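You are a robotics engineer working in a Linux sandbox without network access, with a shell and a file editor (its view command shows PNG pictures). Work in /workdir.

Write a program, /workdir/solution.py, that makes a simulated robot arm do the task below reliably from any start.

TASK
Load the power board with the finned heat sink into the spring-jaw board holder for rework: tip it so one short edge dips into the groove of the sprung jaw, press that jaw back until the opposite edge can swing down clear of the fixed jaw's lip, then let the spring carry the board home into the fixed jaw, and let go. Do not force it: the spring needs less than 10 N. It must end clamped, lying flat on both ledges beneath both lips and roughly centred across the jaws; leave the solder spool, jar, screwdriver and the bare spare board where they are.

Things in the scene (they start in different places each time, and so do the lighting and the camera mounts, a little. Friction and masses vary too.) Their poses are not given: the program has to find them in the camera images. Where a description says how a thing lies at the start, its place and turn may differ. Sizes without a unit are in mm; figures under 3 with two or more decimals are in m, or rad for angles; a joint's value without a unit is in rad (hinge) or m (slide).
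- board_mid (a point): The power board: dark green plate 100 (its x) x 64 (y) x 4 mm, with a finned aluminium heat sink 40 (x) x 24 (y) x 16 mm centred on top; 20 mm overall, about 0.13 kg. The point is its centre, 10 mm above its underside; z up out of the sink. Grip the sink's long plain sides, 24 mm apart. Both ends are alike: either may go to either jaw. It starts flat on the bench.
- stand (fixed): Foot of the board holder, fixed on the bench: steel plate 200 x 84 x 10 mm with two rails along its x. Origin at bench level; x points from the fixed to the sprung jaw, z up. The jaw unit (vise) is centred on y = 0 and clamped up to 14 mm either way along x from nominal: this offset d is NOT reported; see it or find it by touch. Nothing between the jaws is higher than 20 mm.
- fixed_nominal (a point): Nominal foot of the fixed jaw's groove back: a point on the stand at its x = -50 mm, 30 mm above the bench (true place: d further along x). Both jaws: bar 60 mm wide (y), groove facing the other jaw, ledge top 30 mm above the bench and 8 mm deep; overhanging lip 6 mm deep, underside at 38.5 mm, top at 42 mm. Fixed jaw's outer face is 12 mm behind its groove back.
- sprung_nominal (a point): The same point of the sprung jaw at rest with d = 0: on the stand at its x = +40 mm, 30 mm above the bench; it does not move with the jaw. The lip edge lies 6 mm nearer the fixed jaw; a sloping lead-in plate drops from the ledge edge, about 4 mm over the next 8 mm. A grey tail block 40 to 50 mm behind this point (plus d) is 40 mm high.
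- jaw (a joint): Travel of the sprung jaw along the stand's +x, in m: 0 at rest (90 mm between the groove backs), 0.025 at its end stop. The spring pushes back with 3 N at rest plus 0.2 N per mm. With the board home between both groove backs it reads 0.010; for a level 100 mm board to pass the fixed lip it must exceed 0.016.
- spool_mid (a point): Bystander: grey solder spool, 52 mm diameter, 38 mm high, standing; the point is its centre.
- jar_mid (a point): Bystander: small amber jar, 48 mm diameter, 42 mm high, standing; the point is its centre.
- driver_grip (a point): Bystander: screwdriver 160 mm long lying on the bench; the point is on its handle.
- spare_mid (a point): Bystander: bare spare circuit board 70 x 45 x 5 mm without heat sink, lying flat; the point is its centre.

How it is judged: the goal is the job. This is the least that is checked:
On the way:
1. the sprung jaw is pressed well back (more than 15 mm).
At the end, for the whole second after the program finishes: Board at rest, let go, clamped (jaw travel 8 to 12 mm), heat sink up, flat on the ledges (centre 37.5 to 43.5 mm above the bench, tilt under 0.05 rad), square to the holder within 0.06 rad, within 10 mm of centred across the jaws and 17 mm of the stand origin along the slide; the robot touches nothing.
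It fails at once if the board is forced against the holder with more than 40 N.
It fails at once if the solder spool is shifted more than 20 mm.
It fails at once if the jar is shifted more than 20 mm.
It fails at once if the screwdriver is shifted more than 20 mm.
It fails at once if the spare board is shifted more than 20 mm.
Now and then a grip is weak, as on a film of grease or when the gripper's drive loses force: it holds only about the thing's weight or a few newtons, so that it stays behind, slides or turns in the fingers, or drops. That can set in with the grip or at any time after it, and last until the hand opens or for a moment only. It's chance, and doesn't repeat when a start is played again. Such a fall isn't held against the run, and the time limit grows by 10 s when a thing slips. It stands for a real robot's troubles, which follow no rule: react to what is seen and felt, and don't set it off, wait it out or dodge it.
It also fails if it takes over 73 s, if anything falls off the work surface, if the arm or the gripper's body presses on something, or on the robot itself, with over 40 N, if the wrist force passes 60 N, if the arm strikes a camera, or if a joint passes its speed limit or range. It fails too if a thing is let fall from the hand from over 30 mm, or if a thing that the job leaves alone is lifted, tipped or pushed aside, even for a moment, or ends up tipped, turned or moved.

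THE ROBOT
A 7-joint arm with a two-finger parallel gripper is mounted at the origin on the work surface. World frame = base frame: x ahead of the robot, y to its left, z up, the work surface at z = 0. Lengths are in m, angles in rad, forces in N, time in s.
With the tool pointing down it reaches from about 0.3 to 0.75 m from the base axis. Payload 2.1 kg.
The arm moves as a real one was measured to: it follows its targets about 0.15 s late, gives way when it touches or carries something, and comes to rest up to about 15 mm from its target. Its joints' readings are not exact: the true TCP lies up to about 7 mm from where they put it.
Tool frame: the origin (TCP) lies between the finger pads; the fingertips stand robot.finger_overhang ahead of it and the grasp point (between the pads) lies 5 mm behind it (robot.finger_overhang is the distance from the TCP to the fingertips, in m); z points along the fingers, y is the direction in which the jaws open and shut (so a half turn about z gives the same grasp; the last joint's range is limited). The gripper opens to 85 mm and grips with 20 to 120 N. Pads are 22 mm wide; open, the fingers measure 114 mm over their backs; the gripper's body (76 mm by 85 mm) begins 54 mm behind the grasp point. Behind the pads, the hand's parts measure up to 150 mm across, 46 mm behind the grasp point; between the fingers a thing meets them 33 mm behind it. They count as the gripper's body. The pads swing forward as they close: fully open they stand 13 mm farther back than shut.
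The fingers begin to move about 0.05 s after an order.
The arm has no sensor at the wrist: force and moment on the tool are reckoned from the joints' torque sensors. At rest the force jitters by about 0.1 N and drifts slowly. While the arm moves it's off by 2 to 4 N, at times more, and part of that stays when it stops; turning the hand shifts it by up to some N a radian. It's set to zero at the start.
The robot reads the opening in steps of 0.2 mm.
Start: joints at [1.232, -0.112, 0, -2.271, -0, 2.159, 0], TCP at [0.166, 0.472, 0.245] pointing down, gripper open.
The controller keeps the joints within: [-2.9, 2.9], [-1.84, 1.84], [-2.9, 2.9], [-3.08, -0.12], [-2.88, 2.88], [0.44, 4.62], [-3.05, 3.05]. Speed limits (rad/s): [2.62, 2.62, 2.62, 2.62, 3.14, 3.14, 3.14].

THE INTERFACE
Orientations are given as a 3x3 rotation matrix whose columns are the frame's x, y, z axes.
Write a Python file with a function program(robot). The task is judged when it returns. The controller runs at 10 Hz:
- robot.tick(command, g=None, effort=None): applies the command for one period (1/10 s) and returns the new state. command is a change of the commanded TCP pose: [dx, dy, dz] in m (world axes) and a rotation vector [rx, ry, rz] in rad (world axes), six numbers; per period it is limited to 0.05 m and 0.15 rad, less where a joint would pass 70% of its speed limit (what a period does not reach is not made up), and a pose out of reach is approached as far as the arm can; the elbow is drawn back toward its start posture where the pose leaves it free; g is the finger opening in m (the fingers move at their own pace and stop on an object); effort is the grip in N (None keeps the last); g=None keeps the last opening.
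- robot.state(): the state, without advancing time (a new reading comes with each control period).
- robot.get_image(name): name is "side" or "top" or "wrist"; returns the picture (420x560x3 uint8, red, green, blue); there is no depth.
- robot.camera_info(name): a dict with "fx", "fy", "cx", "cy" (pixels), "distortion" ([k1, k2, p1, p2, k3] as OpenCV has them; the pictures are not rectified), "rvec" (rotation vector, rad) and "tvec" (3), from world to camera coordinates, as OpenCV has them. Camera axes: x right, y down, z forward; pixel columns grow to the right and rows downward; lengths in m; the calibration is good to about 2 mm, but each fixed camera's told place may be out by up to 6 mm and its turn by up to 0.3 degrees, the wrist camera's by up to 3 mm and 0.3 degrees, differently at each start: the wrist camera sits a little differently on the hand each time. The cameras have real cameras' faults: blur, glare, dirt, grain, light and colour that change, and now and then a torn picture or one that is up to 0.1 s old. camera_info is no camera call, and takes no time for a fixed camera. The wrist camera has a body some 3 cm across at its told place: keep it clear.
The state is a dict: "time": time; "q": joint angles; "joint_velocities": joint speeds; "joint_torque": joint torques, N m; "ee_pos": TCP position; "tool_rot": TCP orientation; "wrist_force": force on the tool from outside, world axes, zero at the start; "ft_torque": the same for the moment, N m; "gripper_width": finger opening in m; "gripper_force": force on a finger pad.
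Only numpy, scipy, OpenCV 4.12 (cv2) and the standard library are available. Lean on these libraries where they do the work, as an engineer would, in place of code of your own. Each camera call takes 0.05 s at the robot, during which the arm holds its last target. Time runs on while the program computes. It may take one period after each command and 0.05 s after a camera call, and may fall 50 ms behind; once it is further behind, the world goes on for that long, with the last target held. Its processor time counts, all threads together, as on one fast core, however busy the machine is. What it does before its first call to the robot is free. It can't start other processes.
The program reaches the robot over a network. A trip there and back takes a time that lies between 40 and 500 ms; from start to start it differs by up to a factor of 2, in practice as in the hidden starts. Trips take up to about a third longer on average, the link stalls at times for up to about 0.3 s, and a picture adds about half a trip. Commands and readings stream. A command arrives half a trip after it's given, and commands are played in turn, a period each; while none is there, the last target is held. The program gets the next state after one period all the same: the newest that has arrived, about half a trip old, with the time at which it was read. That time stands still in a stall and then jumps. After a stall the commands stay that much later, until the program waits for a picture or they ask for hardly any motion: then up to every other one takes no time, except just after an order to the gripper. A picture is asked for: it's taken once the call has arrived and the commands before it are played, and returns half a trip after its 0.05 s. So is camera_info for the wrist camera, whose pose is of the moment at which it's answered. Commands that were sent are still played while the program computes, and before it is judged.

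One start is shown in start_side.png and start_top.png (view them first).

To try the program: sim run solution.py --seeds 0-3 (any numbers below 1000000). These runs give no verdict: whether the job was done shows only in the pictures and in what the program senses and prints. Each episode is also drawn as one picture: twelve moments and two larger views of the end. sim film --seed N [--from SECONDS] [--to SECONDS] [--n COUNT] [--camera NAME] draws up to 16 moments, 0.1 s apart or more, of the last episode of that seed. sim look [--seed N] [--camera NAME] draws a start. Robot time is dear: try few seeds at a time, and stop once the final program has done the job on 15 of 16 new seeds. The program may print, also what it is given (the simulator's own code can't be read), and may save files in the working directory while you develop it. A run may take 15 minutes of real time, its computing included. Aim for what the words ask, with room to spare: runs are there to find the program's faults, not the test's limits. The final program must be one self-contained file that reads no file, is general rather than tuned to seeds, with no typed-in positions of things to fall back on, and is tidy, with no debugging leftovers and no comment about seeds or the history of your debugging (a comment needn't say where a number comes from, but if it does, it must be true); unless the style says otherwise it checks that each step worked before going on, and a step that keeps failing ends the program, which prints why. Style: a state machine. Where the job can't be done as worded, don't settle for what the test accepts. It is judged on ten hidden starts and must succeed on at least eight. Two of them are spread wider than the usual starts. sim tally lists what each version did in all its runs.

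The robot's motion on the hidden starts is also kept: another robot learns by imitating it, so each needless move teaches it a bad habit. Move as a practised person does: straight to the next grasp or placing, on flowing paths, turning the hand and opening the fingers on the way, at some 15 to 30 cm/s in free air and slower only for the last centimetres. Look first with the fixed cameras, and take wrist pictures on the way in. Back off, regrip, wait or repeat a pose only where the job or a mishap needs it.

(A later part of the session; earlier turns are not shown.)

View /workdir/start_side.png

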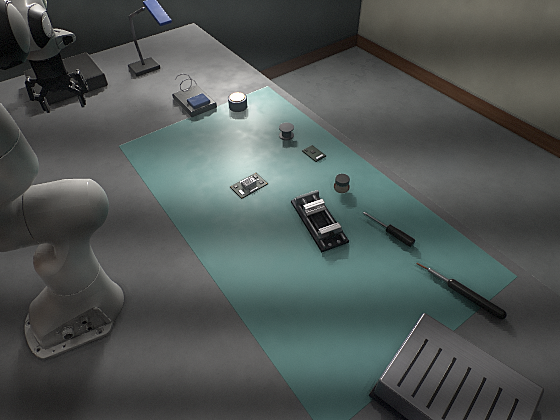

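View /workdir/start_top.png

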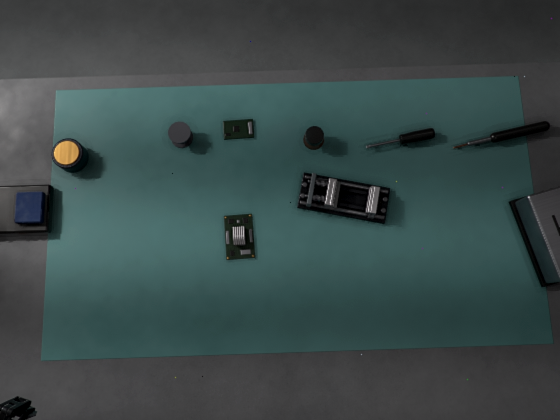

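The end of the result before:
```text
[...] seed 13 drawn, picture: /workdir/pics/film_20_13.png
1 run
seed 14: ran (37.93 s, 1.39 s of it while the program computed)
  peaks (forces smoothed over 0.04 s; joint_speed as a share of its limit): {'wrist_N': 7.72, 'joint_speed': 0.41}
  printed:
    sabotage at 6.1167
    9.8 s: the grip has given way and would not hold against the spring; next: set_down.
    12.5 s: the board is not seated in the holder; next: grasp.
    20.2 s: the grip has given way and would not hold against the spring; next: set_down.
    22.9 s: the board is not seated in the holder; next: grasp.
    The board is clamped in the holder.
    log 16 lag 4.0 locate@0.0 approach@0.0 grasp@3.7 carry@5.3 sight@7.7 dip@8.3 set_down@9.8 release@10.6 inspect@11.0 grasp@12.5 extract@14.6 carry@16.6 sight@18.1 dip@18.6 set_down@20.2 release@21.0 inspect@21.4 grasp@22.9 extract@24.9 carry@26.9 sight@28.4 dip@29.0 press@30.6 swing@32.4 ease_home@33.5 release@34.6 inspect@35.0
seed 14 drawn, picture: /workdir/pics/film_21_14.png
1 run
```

```bash
cd /workdir; python3 show.py f 14 16 | grep -v locate | cut -c1-170 | grep -v "inspect HOLDER"; python3 show.py t 14 | grep -E "^(extra|grasp)" | sed -n '8,26p' | cut -c1-170;  python3 show.py t 15 | grep -E "^(swing|ease|press)" | cut -c1-170; python3 show.py f 14 16 >/dev/null
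```

View /workdir/m.png

```text
== log 14
  approach BOARD_ON_MAT v 18 d [ 1.9 -3.5 -1.7  6.  -1.8 -0.3] [0. 0.] 0.82 inhand [  2.1  -2.  -70.7  -6.4  -4.7   8.1]
  sight BOARD v 1 d [  0.8   1.4  -0.8   1.8 -25.8  -0.5] [0. 0.] 0.69 inhand [  0.7   1.4 -22.4   1.8 -26.8  -0.5]
  sight HOLDER v 1 d [-7.1 -1.1 -0.  12.  -0.3 -0.5] [-4.7  0. ] 0.72
  inspect BOARD v 21 d [ 0.4 -1.5  1.2 -6.1  1.7 -1.1] [0. 0.] 0.55 inhand [-23.7  -0.2 -85.3 -13.7   1.4  -3.7]
  inspect BOARD v 21 d [ -3.6  -8.1  38.   98.8 222.9   3.5] [0. 0.] 0.68 inhand [-36.8   0.4 -78.6 -17.4 223.5   1.3]
  inspect BOARD v 21 d [  -1.    -5.5   -3.5   -0.6 -193.1  -56.2] [0. 0.] 0.41 inhand [ -29.    14.7 -120.1 1585.3 -191.   -55.5]
  inspect BOARD v 21 d [ -1.8  -2.7  20.2 -32.  223.    2.1] [0. 0.] 0.68 inhand [-36.8   0.4 -78.4 -17.3 223.6  -0.1]
  inspect BOARD v 21 d [ -0.7   0.1  16.4 -99.8 399.1  84.7] [0. 0.] 0.41 inhand [-52.3   2.5 -82.2  45.4 399.9  82.4]
  inspect BOARD v 21 d [  2.   -1.7   4.3 -32.  222.9   1.1] [0. 0.] 0.68 inhand [-36.9   0.4 -78.2 -17.3 223.5  -1.1]
  inspect BOARD v 21 d [ -8.4  -1.   10.  -34.4  92.9 -28.5] [0. 0.] 0.37 inhand [-63.8   0.4 -72.5 -19.4  93.6 -30.6]
  inspect BOARD v 21 d [-0.1 -0.   0.3  0.1  2.  -2.7] [0. 0.] 0.68 inhand [-36.9   0.4 -78.2 -17.3 225.5  -1.3]
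  sight BOARD v 2 d [ -0.3   0.9  -3.2  -3.  113.8  -1.6] [0. 0.] 0.78 inhand [ -1.7   0.9 -23.3  -3.  118.8  -1.6]
  sight HOLDER v 2 d [ 0.8 -1.5 -0.3 -5.2  0.2 -0.6] [-4.5  0. ] 0.68
  sight HOLDER v 2 d [ 0.8 -1.5 -0.3 -5.2  0.1 -0.6] [-4.5  0. ] 0.68
  inspect BOARD v 2 d [ 0.  -1.7  0.4 14.1  0.9 -0.9] [0. 0.] 0.51 inhand [-28.5  -1.4 -87.3  23.6  -4.6   1.6]
  inspect BOARD v 2 d [ -1.9  -6.9  37.5 100.1 275.3   6.2] [0. 0.] 0.68 inhand [-41.8  -0.8 -80.2   7.7 270.7  10.4]
  inspect BOARD v 2 d [  -5.3    2.1   -1.3 -104.6  395.6   65.9] [0. 0.] 0.3 inhand [ -39.8    3.1 -119.   326.5  390.    68.5]
  inspect BOARD v 2 d [ -3.4  -3.2  19.7 100.  273.1   5.2] [0. 0.] 0.69 inhand [-41.8  -0.8 -80.    7.6 268.6   9.4]
  inspect BOARD v 2 d [   2.4   -1.6   -7.9  -15.5  180.3 -186. ] [0. 0.] 0.28 inhand [ -37.5  -21.1 -107.6 -108.2  176.3 -181.4]
  inspect BOARD v 2 d [  0.1  -1.7   3.8 -30.7 273.    4.2] [0. 0.] 0.68 inhand [-41.8  -0.8 -79.9   7.7 268.5   8.4]
  inspect BOARD v 2 d [  -9.5   -1.2    2.1  -30.  -127.5  -16.2] [0. 0.] 0.41 inhand [ -67.8   -1.5  -81.7    6.8 -132.   -12.2]
  inspect BOARD v 2 d [-0.1 -0.   0.1  0.4  4.7 -1.1] [0. 0.] 0.68 inhand [-41.9  -0.8 -79.9   8.  273.3   8.4]
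  sight BOARD v 1 d [ 1.4  0.9 -2.9 -1.4 50.7 -0.8] [0. 0.] 0.72 inhand [  0.3   0.9 -22.   -1.4  55.3  -0.8]
  sight HOLDER v 1 d [ 3.6 -0.8  2.3  3.1  0.2 -0.3] [-4.6  0. ] 0.78
  sight HOLDER v 1 d [ 3.6 -0.8  2.3  3.1  0.2 -0.3] [-4.6  0. ] 0.78
  press BOARD v 0 d [ 0.  -0.2 -0.5 -1.9 15.9 -0.3] [0. 0.] 0.77 inhand [  0.3   0.8 -21.8  -3.3  58.   -1.1]
  press HOLDER v 0 d [ 0.7  1.  -1.8  2.   0.1 -0.1] [-4.4 21. ] 0.87
  inspect BOARD v 23 d [-0.1  1.5  1.6 -7.8  0.2 -0.2] [0. 0.] 0.86 inhand [-34.3   1.  -89.1 -19.8   8.5   8.3]
== log 16
  approach BOARD_ON_MAT v 14 d [-5.6  0.3 -4.   2.   1.5  0.8] [0. 0.] 0.82 inhand [ -5.5  -1.3 -72.5   5.7   1.6 -13.7]
  sight BOARD v 7 d [-2.3  2.2  1.8  0.7  8.   1.2] [0. 0.] 0.66 inhand [ -4.2   2.2 -21.1   0.7  15.4   1.2]
  sight HOLDER v 7 d [-4.8  2.6  3.   3.1 -0.7 -0.5] [3.9 0. ] 0.78
  inspect BOARD v 3 d [-0.8 -0.5 -0.6 19.1 -0.5 -0.2] [0. 0.] 0.41 inhand [-25.3   1.  -90.5  17.8  -3.9  -2.7]
  inspect BOARD v 3 d [-12.6  -5.9  39.8  64.7 202.9  14.3] [0. 0.] 0.91 inhand [-47.5   1.  -80.2  -3.4 199.3  12.4]
  inspect BOARD v 3 d [   1.6   -4.4   -9.6   91.5    9.8 -284.2] [0. 0.] 0.27 inhand [ -51.7  -39.  -129.6 -107.1    6.  -285.7]
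  inspect BOARD v 3 d [ -3.9  -4.1  22.1  65.  205.7  13.8] [0. 0.] 0.9 inhand [-47.6   1.  -79.9  -3.1 202.1  11.9]
  inspect BOARD v 3 d [ -7.5  -2.9  17.5  92.5 295.8  17. ] [0. 0.] 0.43 inhand [-34.7   1.  -84.5  24.2 292.2  14.9]
  inspect BOARD v 3 d [ -2.9  -0.3   6.3  65.2 207.7  13.5] [0. 0.] 0.9 inhand [-47.6   0.9 -79.7  -2.9 204.1  11.5]
  inspect BOARD v 3 d [ -1.1   0.4   2.2 117.8 168.6 102.6] [0. 0.] 0.47 inhand [-47.2 -14.9 -83.8  49.8 165.1 100.5]
  inspect BOARD v 3 d [-0.2 -0.1  0.5  0.6  6.4 -1.1] [0. 0.] 0.89 inhand [-47.6   0.9 -79.6  -2.7 205.7  11.5]
  sight BOARD v 7 d [ 1.9  2.6 -1.7 -2.3 13.3  0.2] [0. 0.] 0.75 inhand [ -0.3   2.6 -23.9  -2.3  21.    0.2]
  sight HOLDER v 7 d [-2.4 -2.4  1.8 -1.9 -0.1 -0.5] [3.7 0. ] 0.75
  sight HOLDER v 7 d [-2.4 -2.4  1.8 -1.9 -0.1 -0.5] [ 3.7 -0. ] 0.75
  inspect BOARD v 3 d [ 0.7 -1.   0.6 -2.1  2.3 -0.4] [0. 0.] 0.51 inhand [-25.4   0.3 -84.1   0.6  -3.    0.7]
  inspect BOARD v 3 d [ -2.2  -6.4  34.6  59.4 199.2   8.5] [0. 0.] 0.7 inhand [-38.8   0.5 -80.2   1.8 194.7  10.3]
  inspect BOARD v 3 d [  0.   -0.   11.   72.7 372.3 -48.8] [0. 0.] 0.4 inhand [ -39.9  -17.3 -103.9   15.4  367.8  -47. ]
  inspect BOARD v 3 d [ -1.1  -2.6  17.2  59.3 193.4   7.4] [0. 0.] 0.69 inhand [-38.7   0.4 -79.6   1.6 189.    9.2]
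  inspect BOARD v 3 d [  0.8  -1.4  -4.3  26.6 -82.4 -80.5] [0. 0.] 0.41 inhand [  -38.7   -10.3  -101.1 -1602.6   -80.5   -76.2]
  inspect BOARD v 3 d [ -0.1   1.2   1.4  59.1 198.6   5.6] [0. 0.] 0.7 inhand [-38.8   0.4 -79.4   1.5 194.2   7.4]
  inspect BOARD v 3 d [  1.    0.7   0.5  37.7 183.   11.1] [0. 0.] 0.44 inhand [-54.1   1.  -80.4 -19.9 178.6  13. ]
  inspect BOARD v 3 d [-0.7  0.1 -1.8  2.  76.4  2.9] [0. 0.] 0.7 inhand [-39.9   0.5 -81.    4.2 270.6  10.9]
  sight BOARD v 3 d [ 1.7  2.2 -2.6  4.6 52.8  0.4] [0. 0.] 0.6 inhand [  1.5   2.2 -22.8   4.6  55.8   0.4]
  sight BOARD v 3 d [ -0.6   1.9   5.4  -4.9 215.9  -0.6] [0. 0.] 0.6 inhand [   3.1    1.9  -14.2   -5.  -231.1    1.6]
  sight BOARD v 3 d [ 0.7  1.9  2.2 -2.9 96.4  0.2] [0. 0.] 0.54 inhand [   2.9    1.9  -17.6   -2.9 -100.6    0.7]
  sight BOARD v 3 d [ 1.6  2.2 -2.5  4.2 56.   0.6] [0. 0.] 0.65 inhand [  1.4   2.2 -22.6   4.2  59.    0.6]
  sight BOARD v 3 d [   4.8    2.2   -1.7    4.2 -141.8   -0. ] [0. 0.] 0.63 inhand [  1.4   2.2 -22.5   4.2  61.2   0.8]
  sight HOLDER v 3 d [ 2.9 -1.6 -1.5  2.3 -0.1 -0.4] [3.6 0. ] 0.77
  sight HOLDER v 3 d [ 2.9 -1.6 -1.5  2.2 -0.2 -0.4] [3.6 0. ] 0.76
  press BOARD v 1 d [-0.7  0.1  0.4  8.7 14.8 -0.5] [0. 0.] 0.61 inhand [  0.9   2.3 -21.7  13.2  57.7   0.3]
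  press HOLDER v 1 d [ 1.1  0.4 -2.6  1.5  0.6 -0.2] [ 4.8 21. ] 0.78
  inspect BOARD v 21 d [ 0.3 -0.   1.5  4.5  2.2  0.8] [0. 0.] 0.84 inhand [-36.3  -0.2 -82.7 -11.4  15.  -10.6]
grasp 12.54 [ 555.  -115.5  114. ] err [  3.4   0.5   0.9   9.7 -36.3   2.1] b [ 0.6 -0.2  2.1 -4.3 -2.2  5.9] [-2.  -0.4  0.2] 46.0 0
grasp 12.74 [ 550.3 -130.5  107.9] err [  17.4    0.3   10.3   18.6 -190.5   -2. ] b [ 0.8 -0.3  1.7 -4.3 -2.2  3.9] [-2.5  0.4 -0. ] 46.0 0
grasp 12.94 [ 548.1 -137.9   88.4] err [   9.9    0.8   28.6   23.7 -125.5   -6. ] b [ 0.8 -0.3  1.7 -4.3 -2.2  3.9] [-1.8  1.   1.4] 46.0 0
grasp 13.13 [ 546.7 -142.3   68.1] err [  5.4   3.3  33.5  15.  -13.8  -0.1] b [ 0.8 -0.3  1.7 -4.3 -2.2  3.9] [-2.1  2.5  0.5] 46.0 0
grasp 13.34 [ 546.1 -144.3   58.9] err [ 0.2  3.1 17.  12.  -1.9  6.8] b [ 0.8 -0.3  1.7 -4.5 -3.   2.8] [-3.   0.3  0.1] 46.0 0
grasp 13.53 [ 546.1 -144.3   58.9] err [ 0.4  2.6  0.1 12.4 -3.1  6.7] b [ 0.8 -0.3  1.7 -4.7 -3.5  2.1] [-3.2 -0.3  0.1] 46.0 0
grasp 13.74 [ 546.1 -144.3   58.9] err [ 1.4  2.  -3.1 13.4 -4.5  4.4] b [ 0.8 -0.3  1.7 -4.7 -3.5  2.1] [-1.9  0.   1.7] 36.5 0
extra 13.94 [ -5.4  29.9 231.8] [ -4.2   0.1  27.7   4.1 225.7   5.7] b [-0.1 -0.8  1.7] [-4.7  3.5  2.1] F [ 0.2 -0.2  0.4] 21.6 80
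extra 14.14 [ -7.9  29.5 238.9] [ -4.3   0.1  27.7   4.  225.7   5.7] b [-0.1 -0.8  1.7] [-4.7  3.5  2.1] F [-0.1 -0.1  0.5] 23.5 19
extra 14.33 [-11.9  28.8 250. ] [ -5.    0.   27.7   4.8 227.2   5.6] b [-0.1 -0.8  1.7] [-4.7  3.5  2.1] F [0.8 0.3 0.6] 23.5 17
extra 14.54 [-16.2  28.  261.9] [ -7.6  -0.3  27.7   8.1 234.8   4.3] b [-0.1 -0.8  1.7] [-4.7  3.5  2.1] F [0.5 1.  0.6] 23.5 17
extra 14.74 [-19.6  27.4 271.4] [-11.   -0.7  27.7  11.6 244.2   2.7] b [-0.1 -0.8  1.7] [-4.7  3.5  2.1] F [ 2.  -0.8  1.3] 23.5 17
extra 14.94 [-21.   27.2 275.3] [-14.7  -1.2  27.8  14.7 253.8   1.2] b [-0.1 -0.8  1.7] [-4.7  3.5  2.1] F [ 0.9 -0.   0.7] 23.5 17
extra 15.14 [-21.   29.1 275.3] [-16.9  -1.5  27.9  16.6 260.    0.1] b [-0.1 -0.8  1.7] [-4.7  3.5  2.1] F [ 1.3 -0.  -0.3] 23.5 17
extra 15.34 [-21.   33.5 275.3] [-17.1  -1.5  27.9  16.9 261.   -0.1] b [-0.1 -0.8  1.7] [-4.7  3.5  2.1] F [ 0.8  0.7 -0.7] 23.5 17
extra 15.54 [-21.   38.3 275.3] [-17.8  -1.2  28.6  16.  261.9   1.2] b [-0.1 -0.8  1.7] [-4.7  3.5  2.1] F [-0.1  0.7 -1.6] 23.5 17
extra 15.73 [-21.   41.7 275.3] [-18.6  -1.4  32.9  13.3 263.4   0.9] b [-0.1 -0.8  1.7] [-4.7  3.5  2.1] F [ 0.1  0.3 -2.1] 23.5 17
grasp 22.17 [ 554.9 -114.9  113.7] err [  3.7   0.9   1.9  -8.9 -37.6  -3.5] b [ 0.9 -0.6  1.2 -5.3 -1.1 -3. ] [-1.2 -0.3  0.4] 46.0 0
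grasp 22.36 [ 550.7 -129.6  107.9] err [  16.8    1.2   11.7   -6.  -225.7   -6.8] b [ 0.9 -0.7  0.5 -4.9 -1.2 -1. ] [-1.5 -0.1  0.3] 46.0 0
press 10.74 [ -2.  30. 250.] [ -7.7   3.5  29.   16.1 257.4   7.9] b [ 0.5 -0.   2.8] [-4.5  5.4  8.2] F [-2.5  0.7  1.7] 22.0 82
press 10.94 [  2.2  30.  234.8] [ -7.    3.2  29.1  16.6 259.6   7.1] b [ 0.7 -0.2  2.8] [-4.5  5.4  6.3] F [-3.6  0.7  3.3] 22.0 83
press 11.14 [  7.4  30.  222.4] [ -3.1   2.   29.3  13.5 252.7   4.9] b [ 2.  -0.5  2.8] [-4.5  5.4  6.3] F [-2.9  0.9  3.6] 22.0 83
press 11.34 [ 13.6  30.  207.6] [  3.6   0.9  29.2   6.5 239.5   2.3] b [ 2.  -0.5  2.8] [-4.5  5.1  6.3] F [-5.7  1.6  4.8] 22.0 83
press 11.54 [ 18.8  30.  195.2] [  8.5   0.2  29.3   0.9 226.8   0.7] b [ 2.  -0.5  2.8] [-4.5  4.5  6.3] F [-7.6  2.1  3.6] 22.0 83
press 11.73 [ 21.  30. 190.] [ 15.   -0.5  29.4   0.2 212.3  -0.1] b [ 2.  -0.5  2.8] [-4.5  3.9  6.3] F [-8.2  2.6  3.8] 22.0 83
swing 12.34 [ 19.4  30.5 182.9] [ 19.1  -1.   30.    3.7 192.3  -0.4] b [ 2.  -0.5  2.8] [-4.5  3.   6.3] F [-9.5  0.7  1.8] 22.0 83
swing 12.53 [ 19.9  30.3 153.1] [ 19.1  -1.   30.    3.7 192.3  -0.4] b [ 2.  -0.5  2.8] [-4.5  2.7  6.3] F [-9.5  1.   1.8] 22.0 83
swing 12.74 [ 20.4  30.2 110.2] [ 19.5  -0.8  30.1   2.1 183.2   0.2] b [ 2.  -0.5  2.8] [-4.5  2.7  6.3] F [-9.3 -0.8  1. ] 22.0 82
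swing 12.94 [20.8 30.  71.7] [ 20.    0.3  30.5   1.  148.3   2.3] b [ 2.  -0.5  2.8] [-4.5  2.7  6.3] F [-8.9 -0.6  1.4] 22.0 82
swing 13.14 [21. 30. 55.] [ 22.9   1.5  29.9   0.5 101.    3.3] b [ 2.  -0.5  2.8] [-4.5  2.7  6.3] F [-4.4  0.6  1. ] 24.1 0
ease_ 13.34 [19.3 30.  51.1] [29.8  1.5 30.4  2.1 60.6  2. ] b [ 2.  -0.7  2.8] [-4.5  2.7  6.3] F [-3.5 -0.8  2.3] 24.1 0
ease_ 13.54 [15.5 30.  40.8] [30.1  1.4 30.2  1.3 46.4  1.5] b [ 2.  -0.8  2.8] [-4.5  2.7  6.3] F [-3.4  1.5  3.4] 24.1 1
ease_ 13.74 [11.7 29.7 21.2] [29.9  1.4 30.4  0.9 41.6  1. ] b [ 2.  -0.8  2.8] [-4.5  2.7  6.3] F [-0.7  2.2  3.5] 24.1 1
ease_ 13.93 [10.  29.3  2.7] [28.8  1.3 30.8  1.2 28.4 -0.6] b [ 2.  -0.8  2.8] [-4.5  2.7  6.3] F [0.6 3.1 3.2] 24.1 2
ease_ 14.14 [10.  29.  -8.3] [16.9  1.1 29.4 -0.2 16.9 -1.7] b [ 2.  -0.8  2.8] [-4.5  2.7  6.3] F [-0.3  0.6  2.7] 24.1 2
ease_ 14.34 [ 10.  29. -10.] [16.2  1.  30.3  0.7  0.1 -1.9] b [ 2.  -0.8  2.8] [-4.5  2.7  6.3] F [1.  2.4 2.9] 24.1 3
ease_ 14.54 [ 10.  29. -10.] [16.2  1.1 30.7  1.  -7.7 -0.5] b [ 2.  -0.8  2.8] [-4.5  2.7  6.3] F [2.5 1.1 1.9] 24.1 3
ease_ 14.74 [ 10.  29. -10.] [16.2  1.1 30.8  1.1 -9.  -0.1] b [ 2.  -0.8  2.8] [-4.5  2.7  6.3] F [1.6 0.9 1.6] 24.1 3
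ease_ 14.94 [ 10.  29. -10.] [16.2  1.1 30.8  1.2 -9.  -0.1] b [ 2.  -0.8  2.8] [-4.5  2.7  6.3] F [1.8 1.3 1.6] 24.1 3
ease_ 15.14 [ 10.  29. -10.] [16.2  1.1 30.8  1.2 -9.1 -0.1] b [ 2.  -0.8  2.8] [-4.5  2.7  6.3] F [2.2 1.1 1.7] 24.1 3
press 15.35 [ 10.3  29.  -10. ] [16.2  1.1 30.8  1.2 -9.2 -0.1] b [-1.5  0.7  2.8] [-4.5  5.4  8.5] F [1.9 1.2 1.5] 24.1 3
press 15.55 [12.4 29.2 -9.8] [16.2  1.1 30.8  1.2 -9.2 -0.1] b [-3.7  0.7  2.8] [-4.5  5.4  8.5] F [1.9 1.4 1.6] 24.1 3
press 15.74 [15.5 29.5 -9.6] [ 16.    1.2  30.9   3.1 -10.2  -0.2] b [-4.9  0.7  2.8] [-4.5  5.4  8.5] F [3.9 1.1 2. ] 24.1 3
press 15.94 [18.6 29.8 -9.4] [ 16.2   1.2  30.9   3.5 -10.6  -0.2] b [-5.6  0.7  2.8] [-4.5  5.4  8.5] F [1.7 1.1 2.3] 24.1 3
press 16.14 [20.7 30.  -9.2] [ 16.4   1.2  30.9   3.7 -10.7  -0.2] b [-5.6  0.7  2.8] [-4.5  5.4  8.5] F [-1.2  1.3  1.9] 24.1 3
press 16.34 [21.  30.  -9.2] [ 16.6   1.2  30.9   4.  -10.8  -0.2] b [-5.4  0.7  2.8] [-4.5  5.4  8.5] F [-4.5  1.8  1.6] 24.1 3
swing 17.03 [23.8 29.2 25.2] [19.9  0.3 30.   7.5 16.3 -0.3] b [-3.2  0.6  2.8] [-4.6  5.3  8.5] F [-5.6  1.   1.9] 24.1 2
swing 17.23 [22.9 29.5 41.8] [20.1  0.3 30.   7.8 16.3 -0.3] b [-2.3  0.5  2.8] [-4.6  5.3  8.5] F [-5.7  1.4  1.7] 24.1 2
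swing 17.44 [21.9 29.8 60.2] [24.2  0.8 30.  15.8 18.5  0.8] b [-1.7  0.5  2.8] [-4.6  5.3  8.5] F [-7.2  0.5  2.7] 24.1 3
swing 17.64 [21.1 30.  73. ] [24.3  0.8 29.5 17.  33.2  3.3] b [-2.3  0.5  2.8] [-4.6  8.   8.5] F [-7.8  0.2  1.6] 24.1 3
ease_ 17.83 [20.5 30.  73.1] [24.2  0.8 29.4 16.1 50.2  5.3] b [-2.4  0.5  2.8] [-4.6  9.4  8.5] F [-7.3  1.3 -0.1] 24.1 2
ease_ 18.03 [17.5 30.  60.8] [24.2  0.7 29.2 15.2 62.6  6.5] b [-2.4  0.5  2.8] [-4.6 10.9  8.5] F [-6.8  0.6  0.5] 24.1 2
ease_ 18.23 [13.5 29.8 38. ] [24.1  0.7 29.2 15.1 63.7  6.4] b [-2.4  0.5  2.8] [-4.5 11.8  8.5] F [-4.7  0.6  1.2] 24.1 2
ease_ 18.43 [10.5 29.5 11.9] [23.9  0.3 29.6  6.3 55.6  5. ] b [-2.4  0.5  2.8] [-4.5 11.8  8.5] F [-0.8 -0.4  0.6] 24.1 1
ease_ 18.63 [10.  29.2 -3.8] [18.2  0.3 30.7  3.5 37.2  1.1] b [-2.4  0.5  2.8] [-4.5 11.8  8.5] F [ 1.  -1.   2.3] 24.1 1
ease_ 18.84 [ 10.  29. -10.] [10.2  0.4 30.   2.7 18.  -2.1] b [-2.4  0.5  2.8] [-4.5 11.8  8.5] F [-0.7  0.2  3. ] 24.1 1
```

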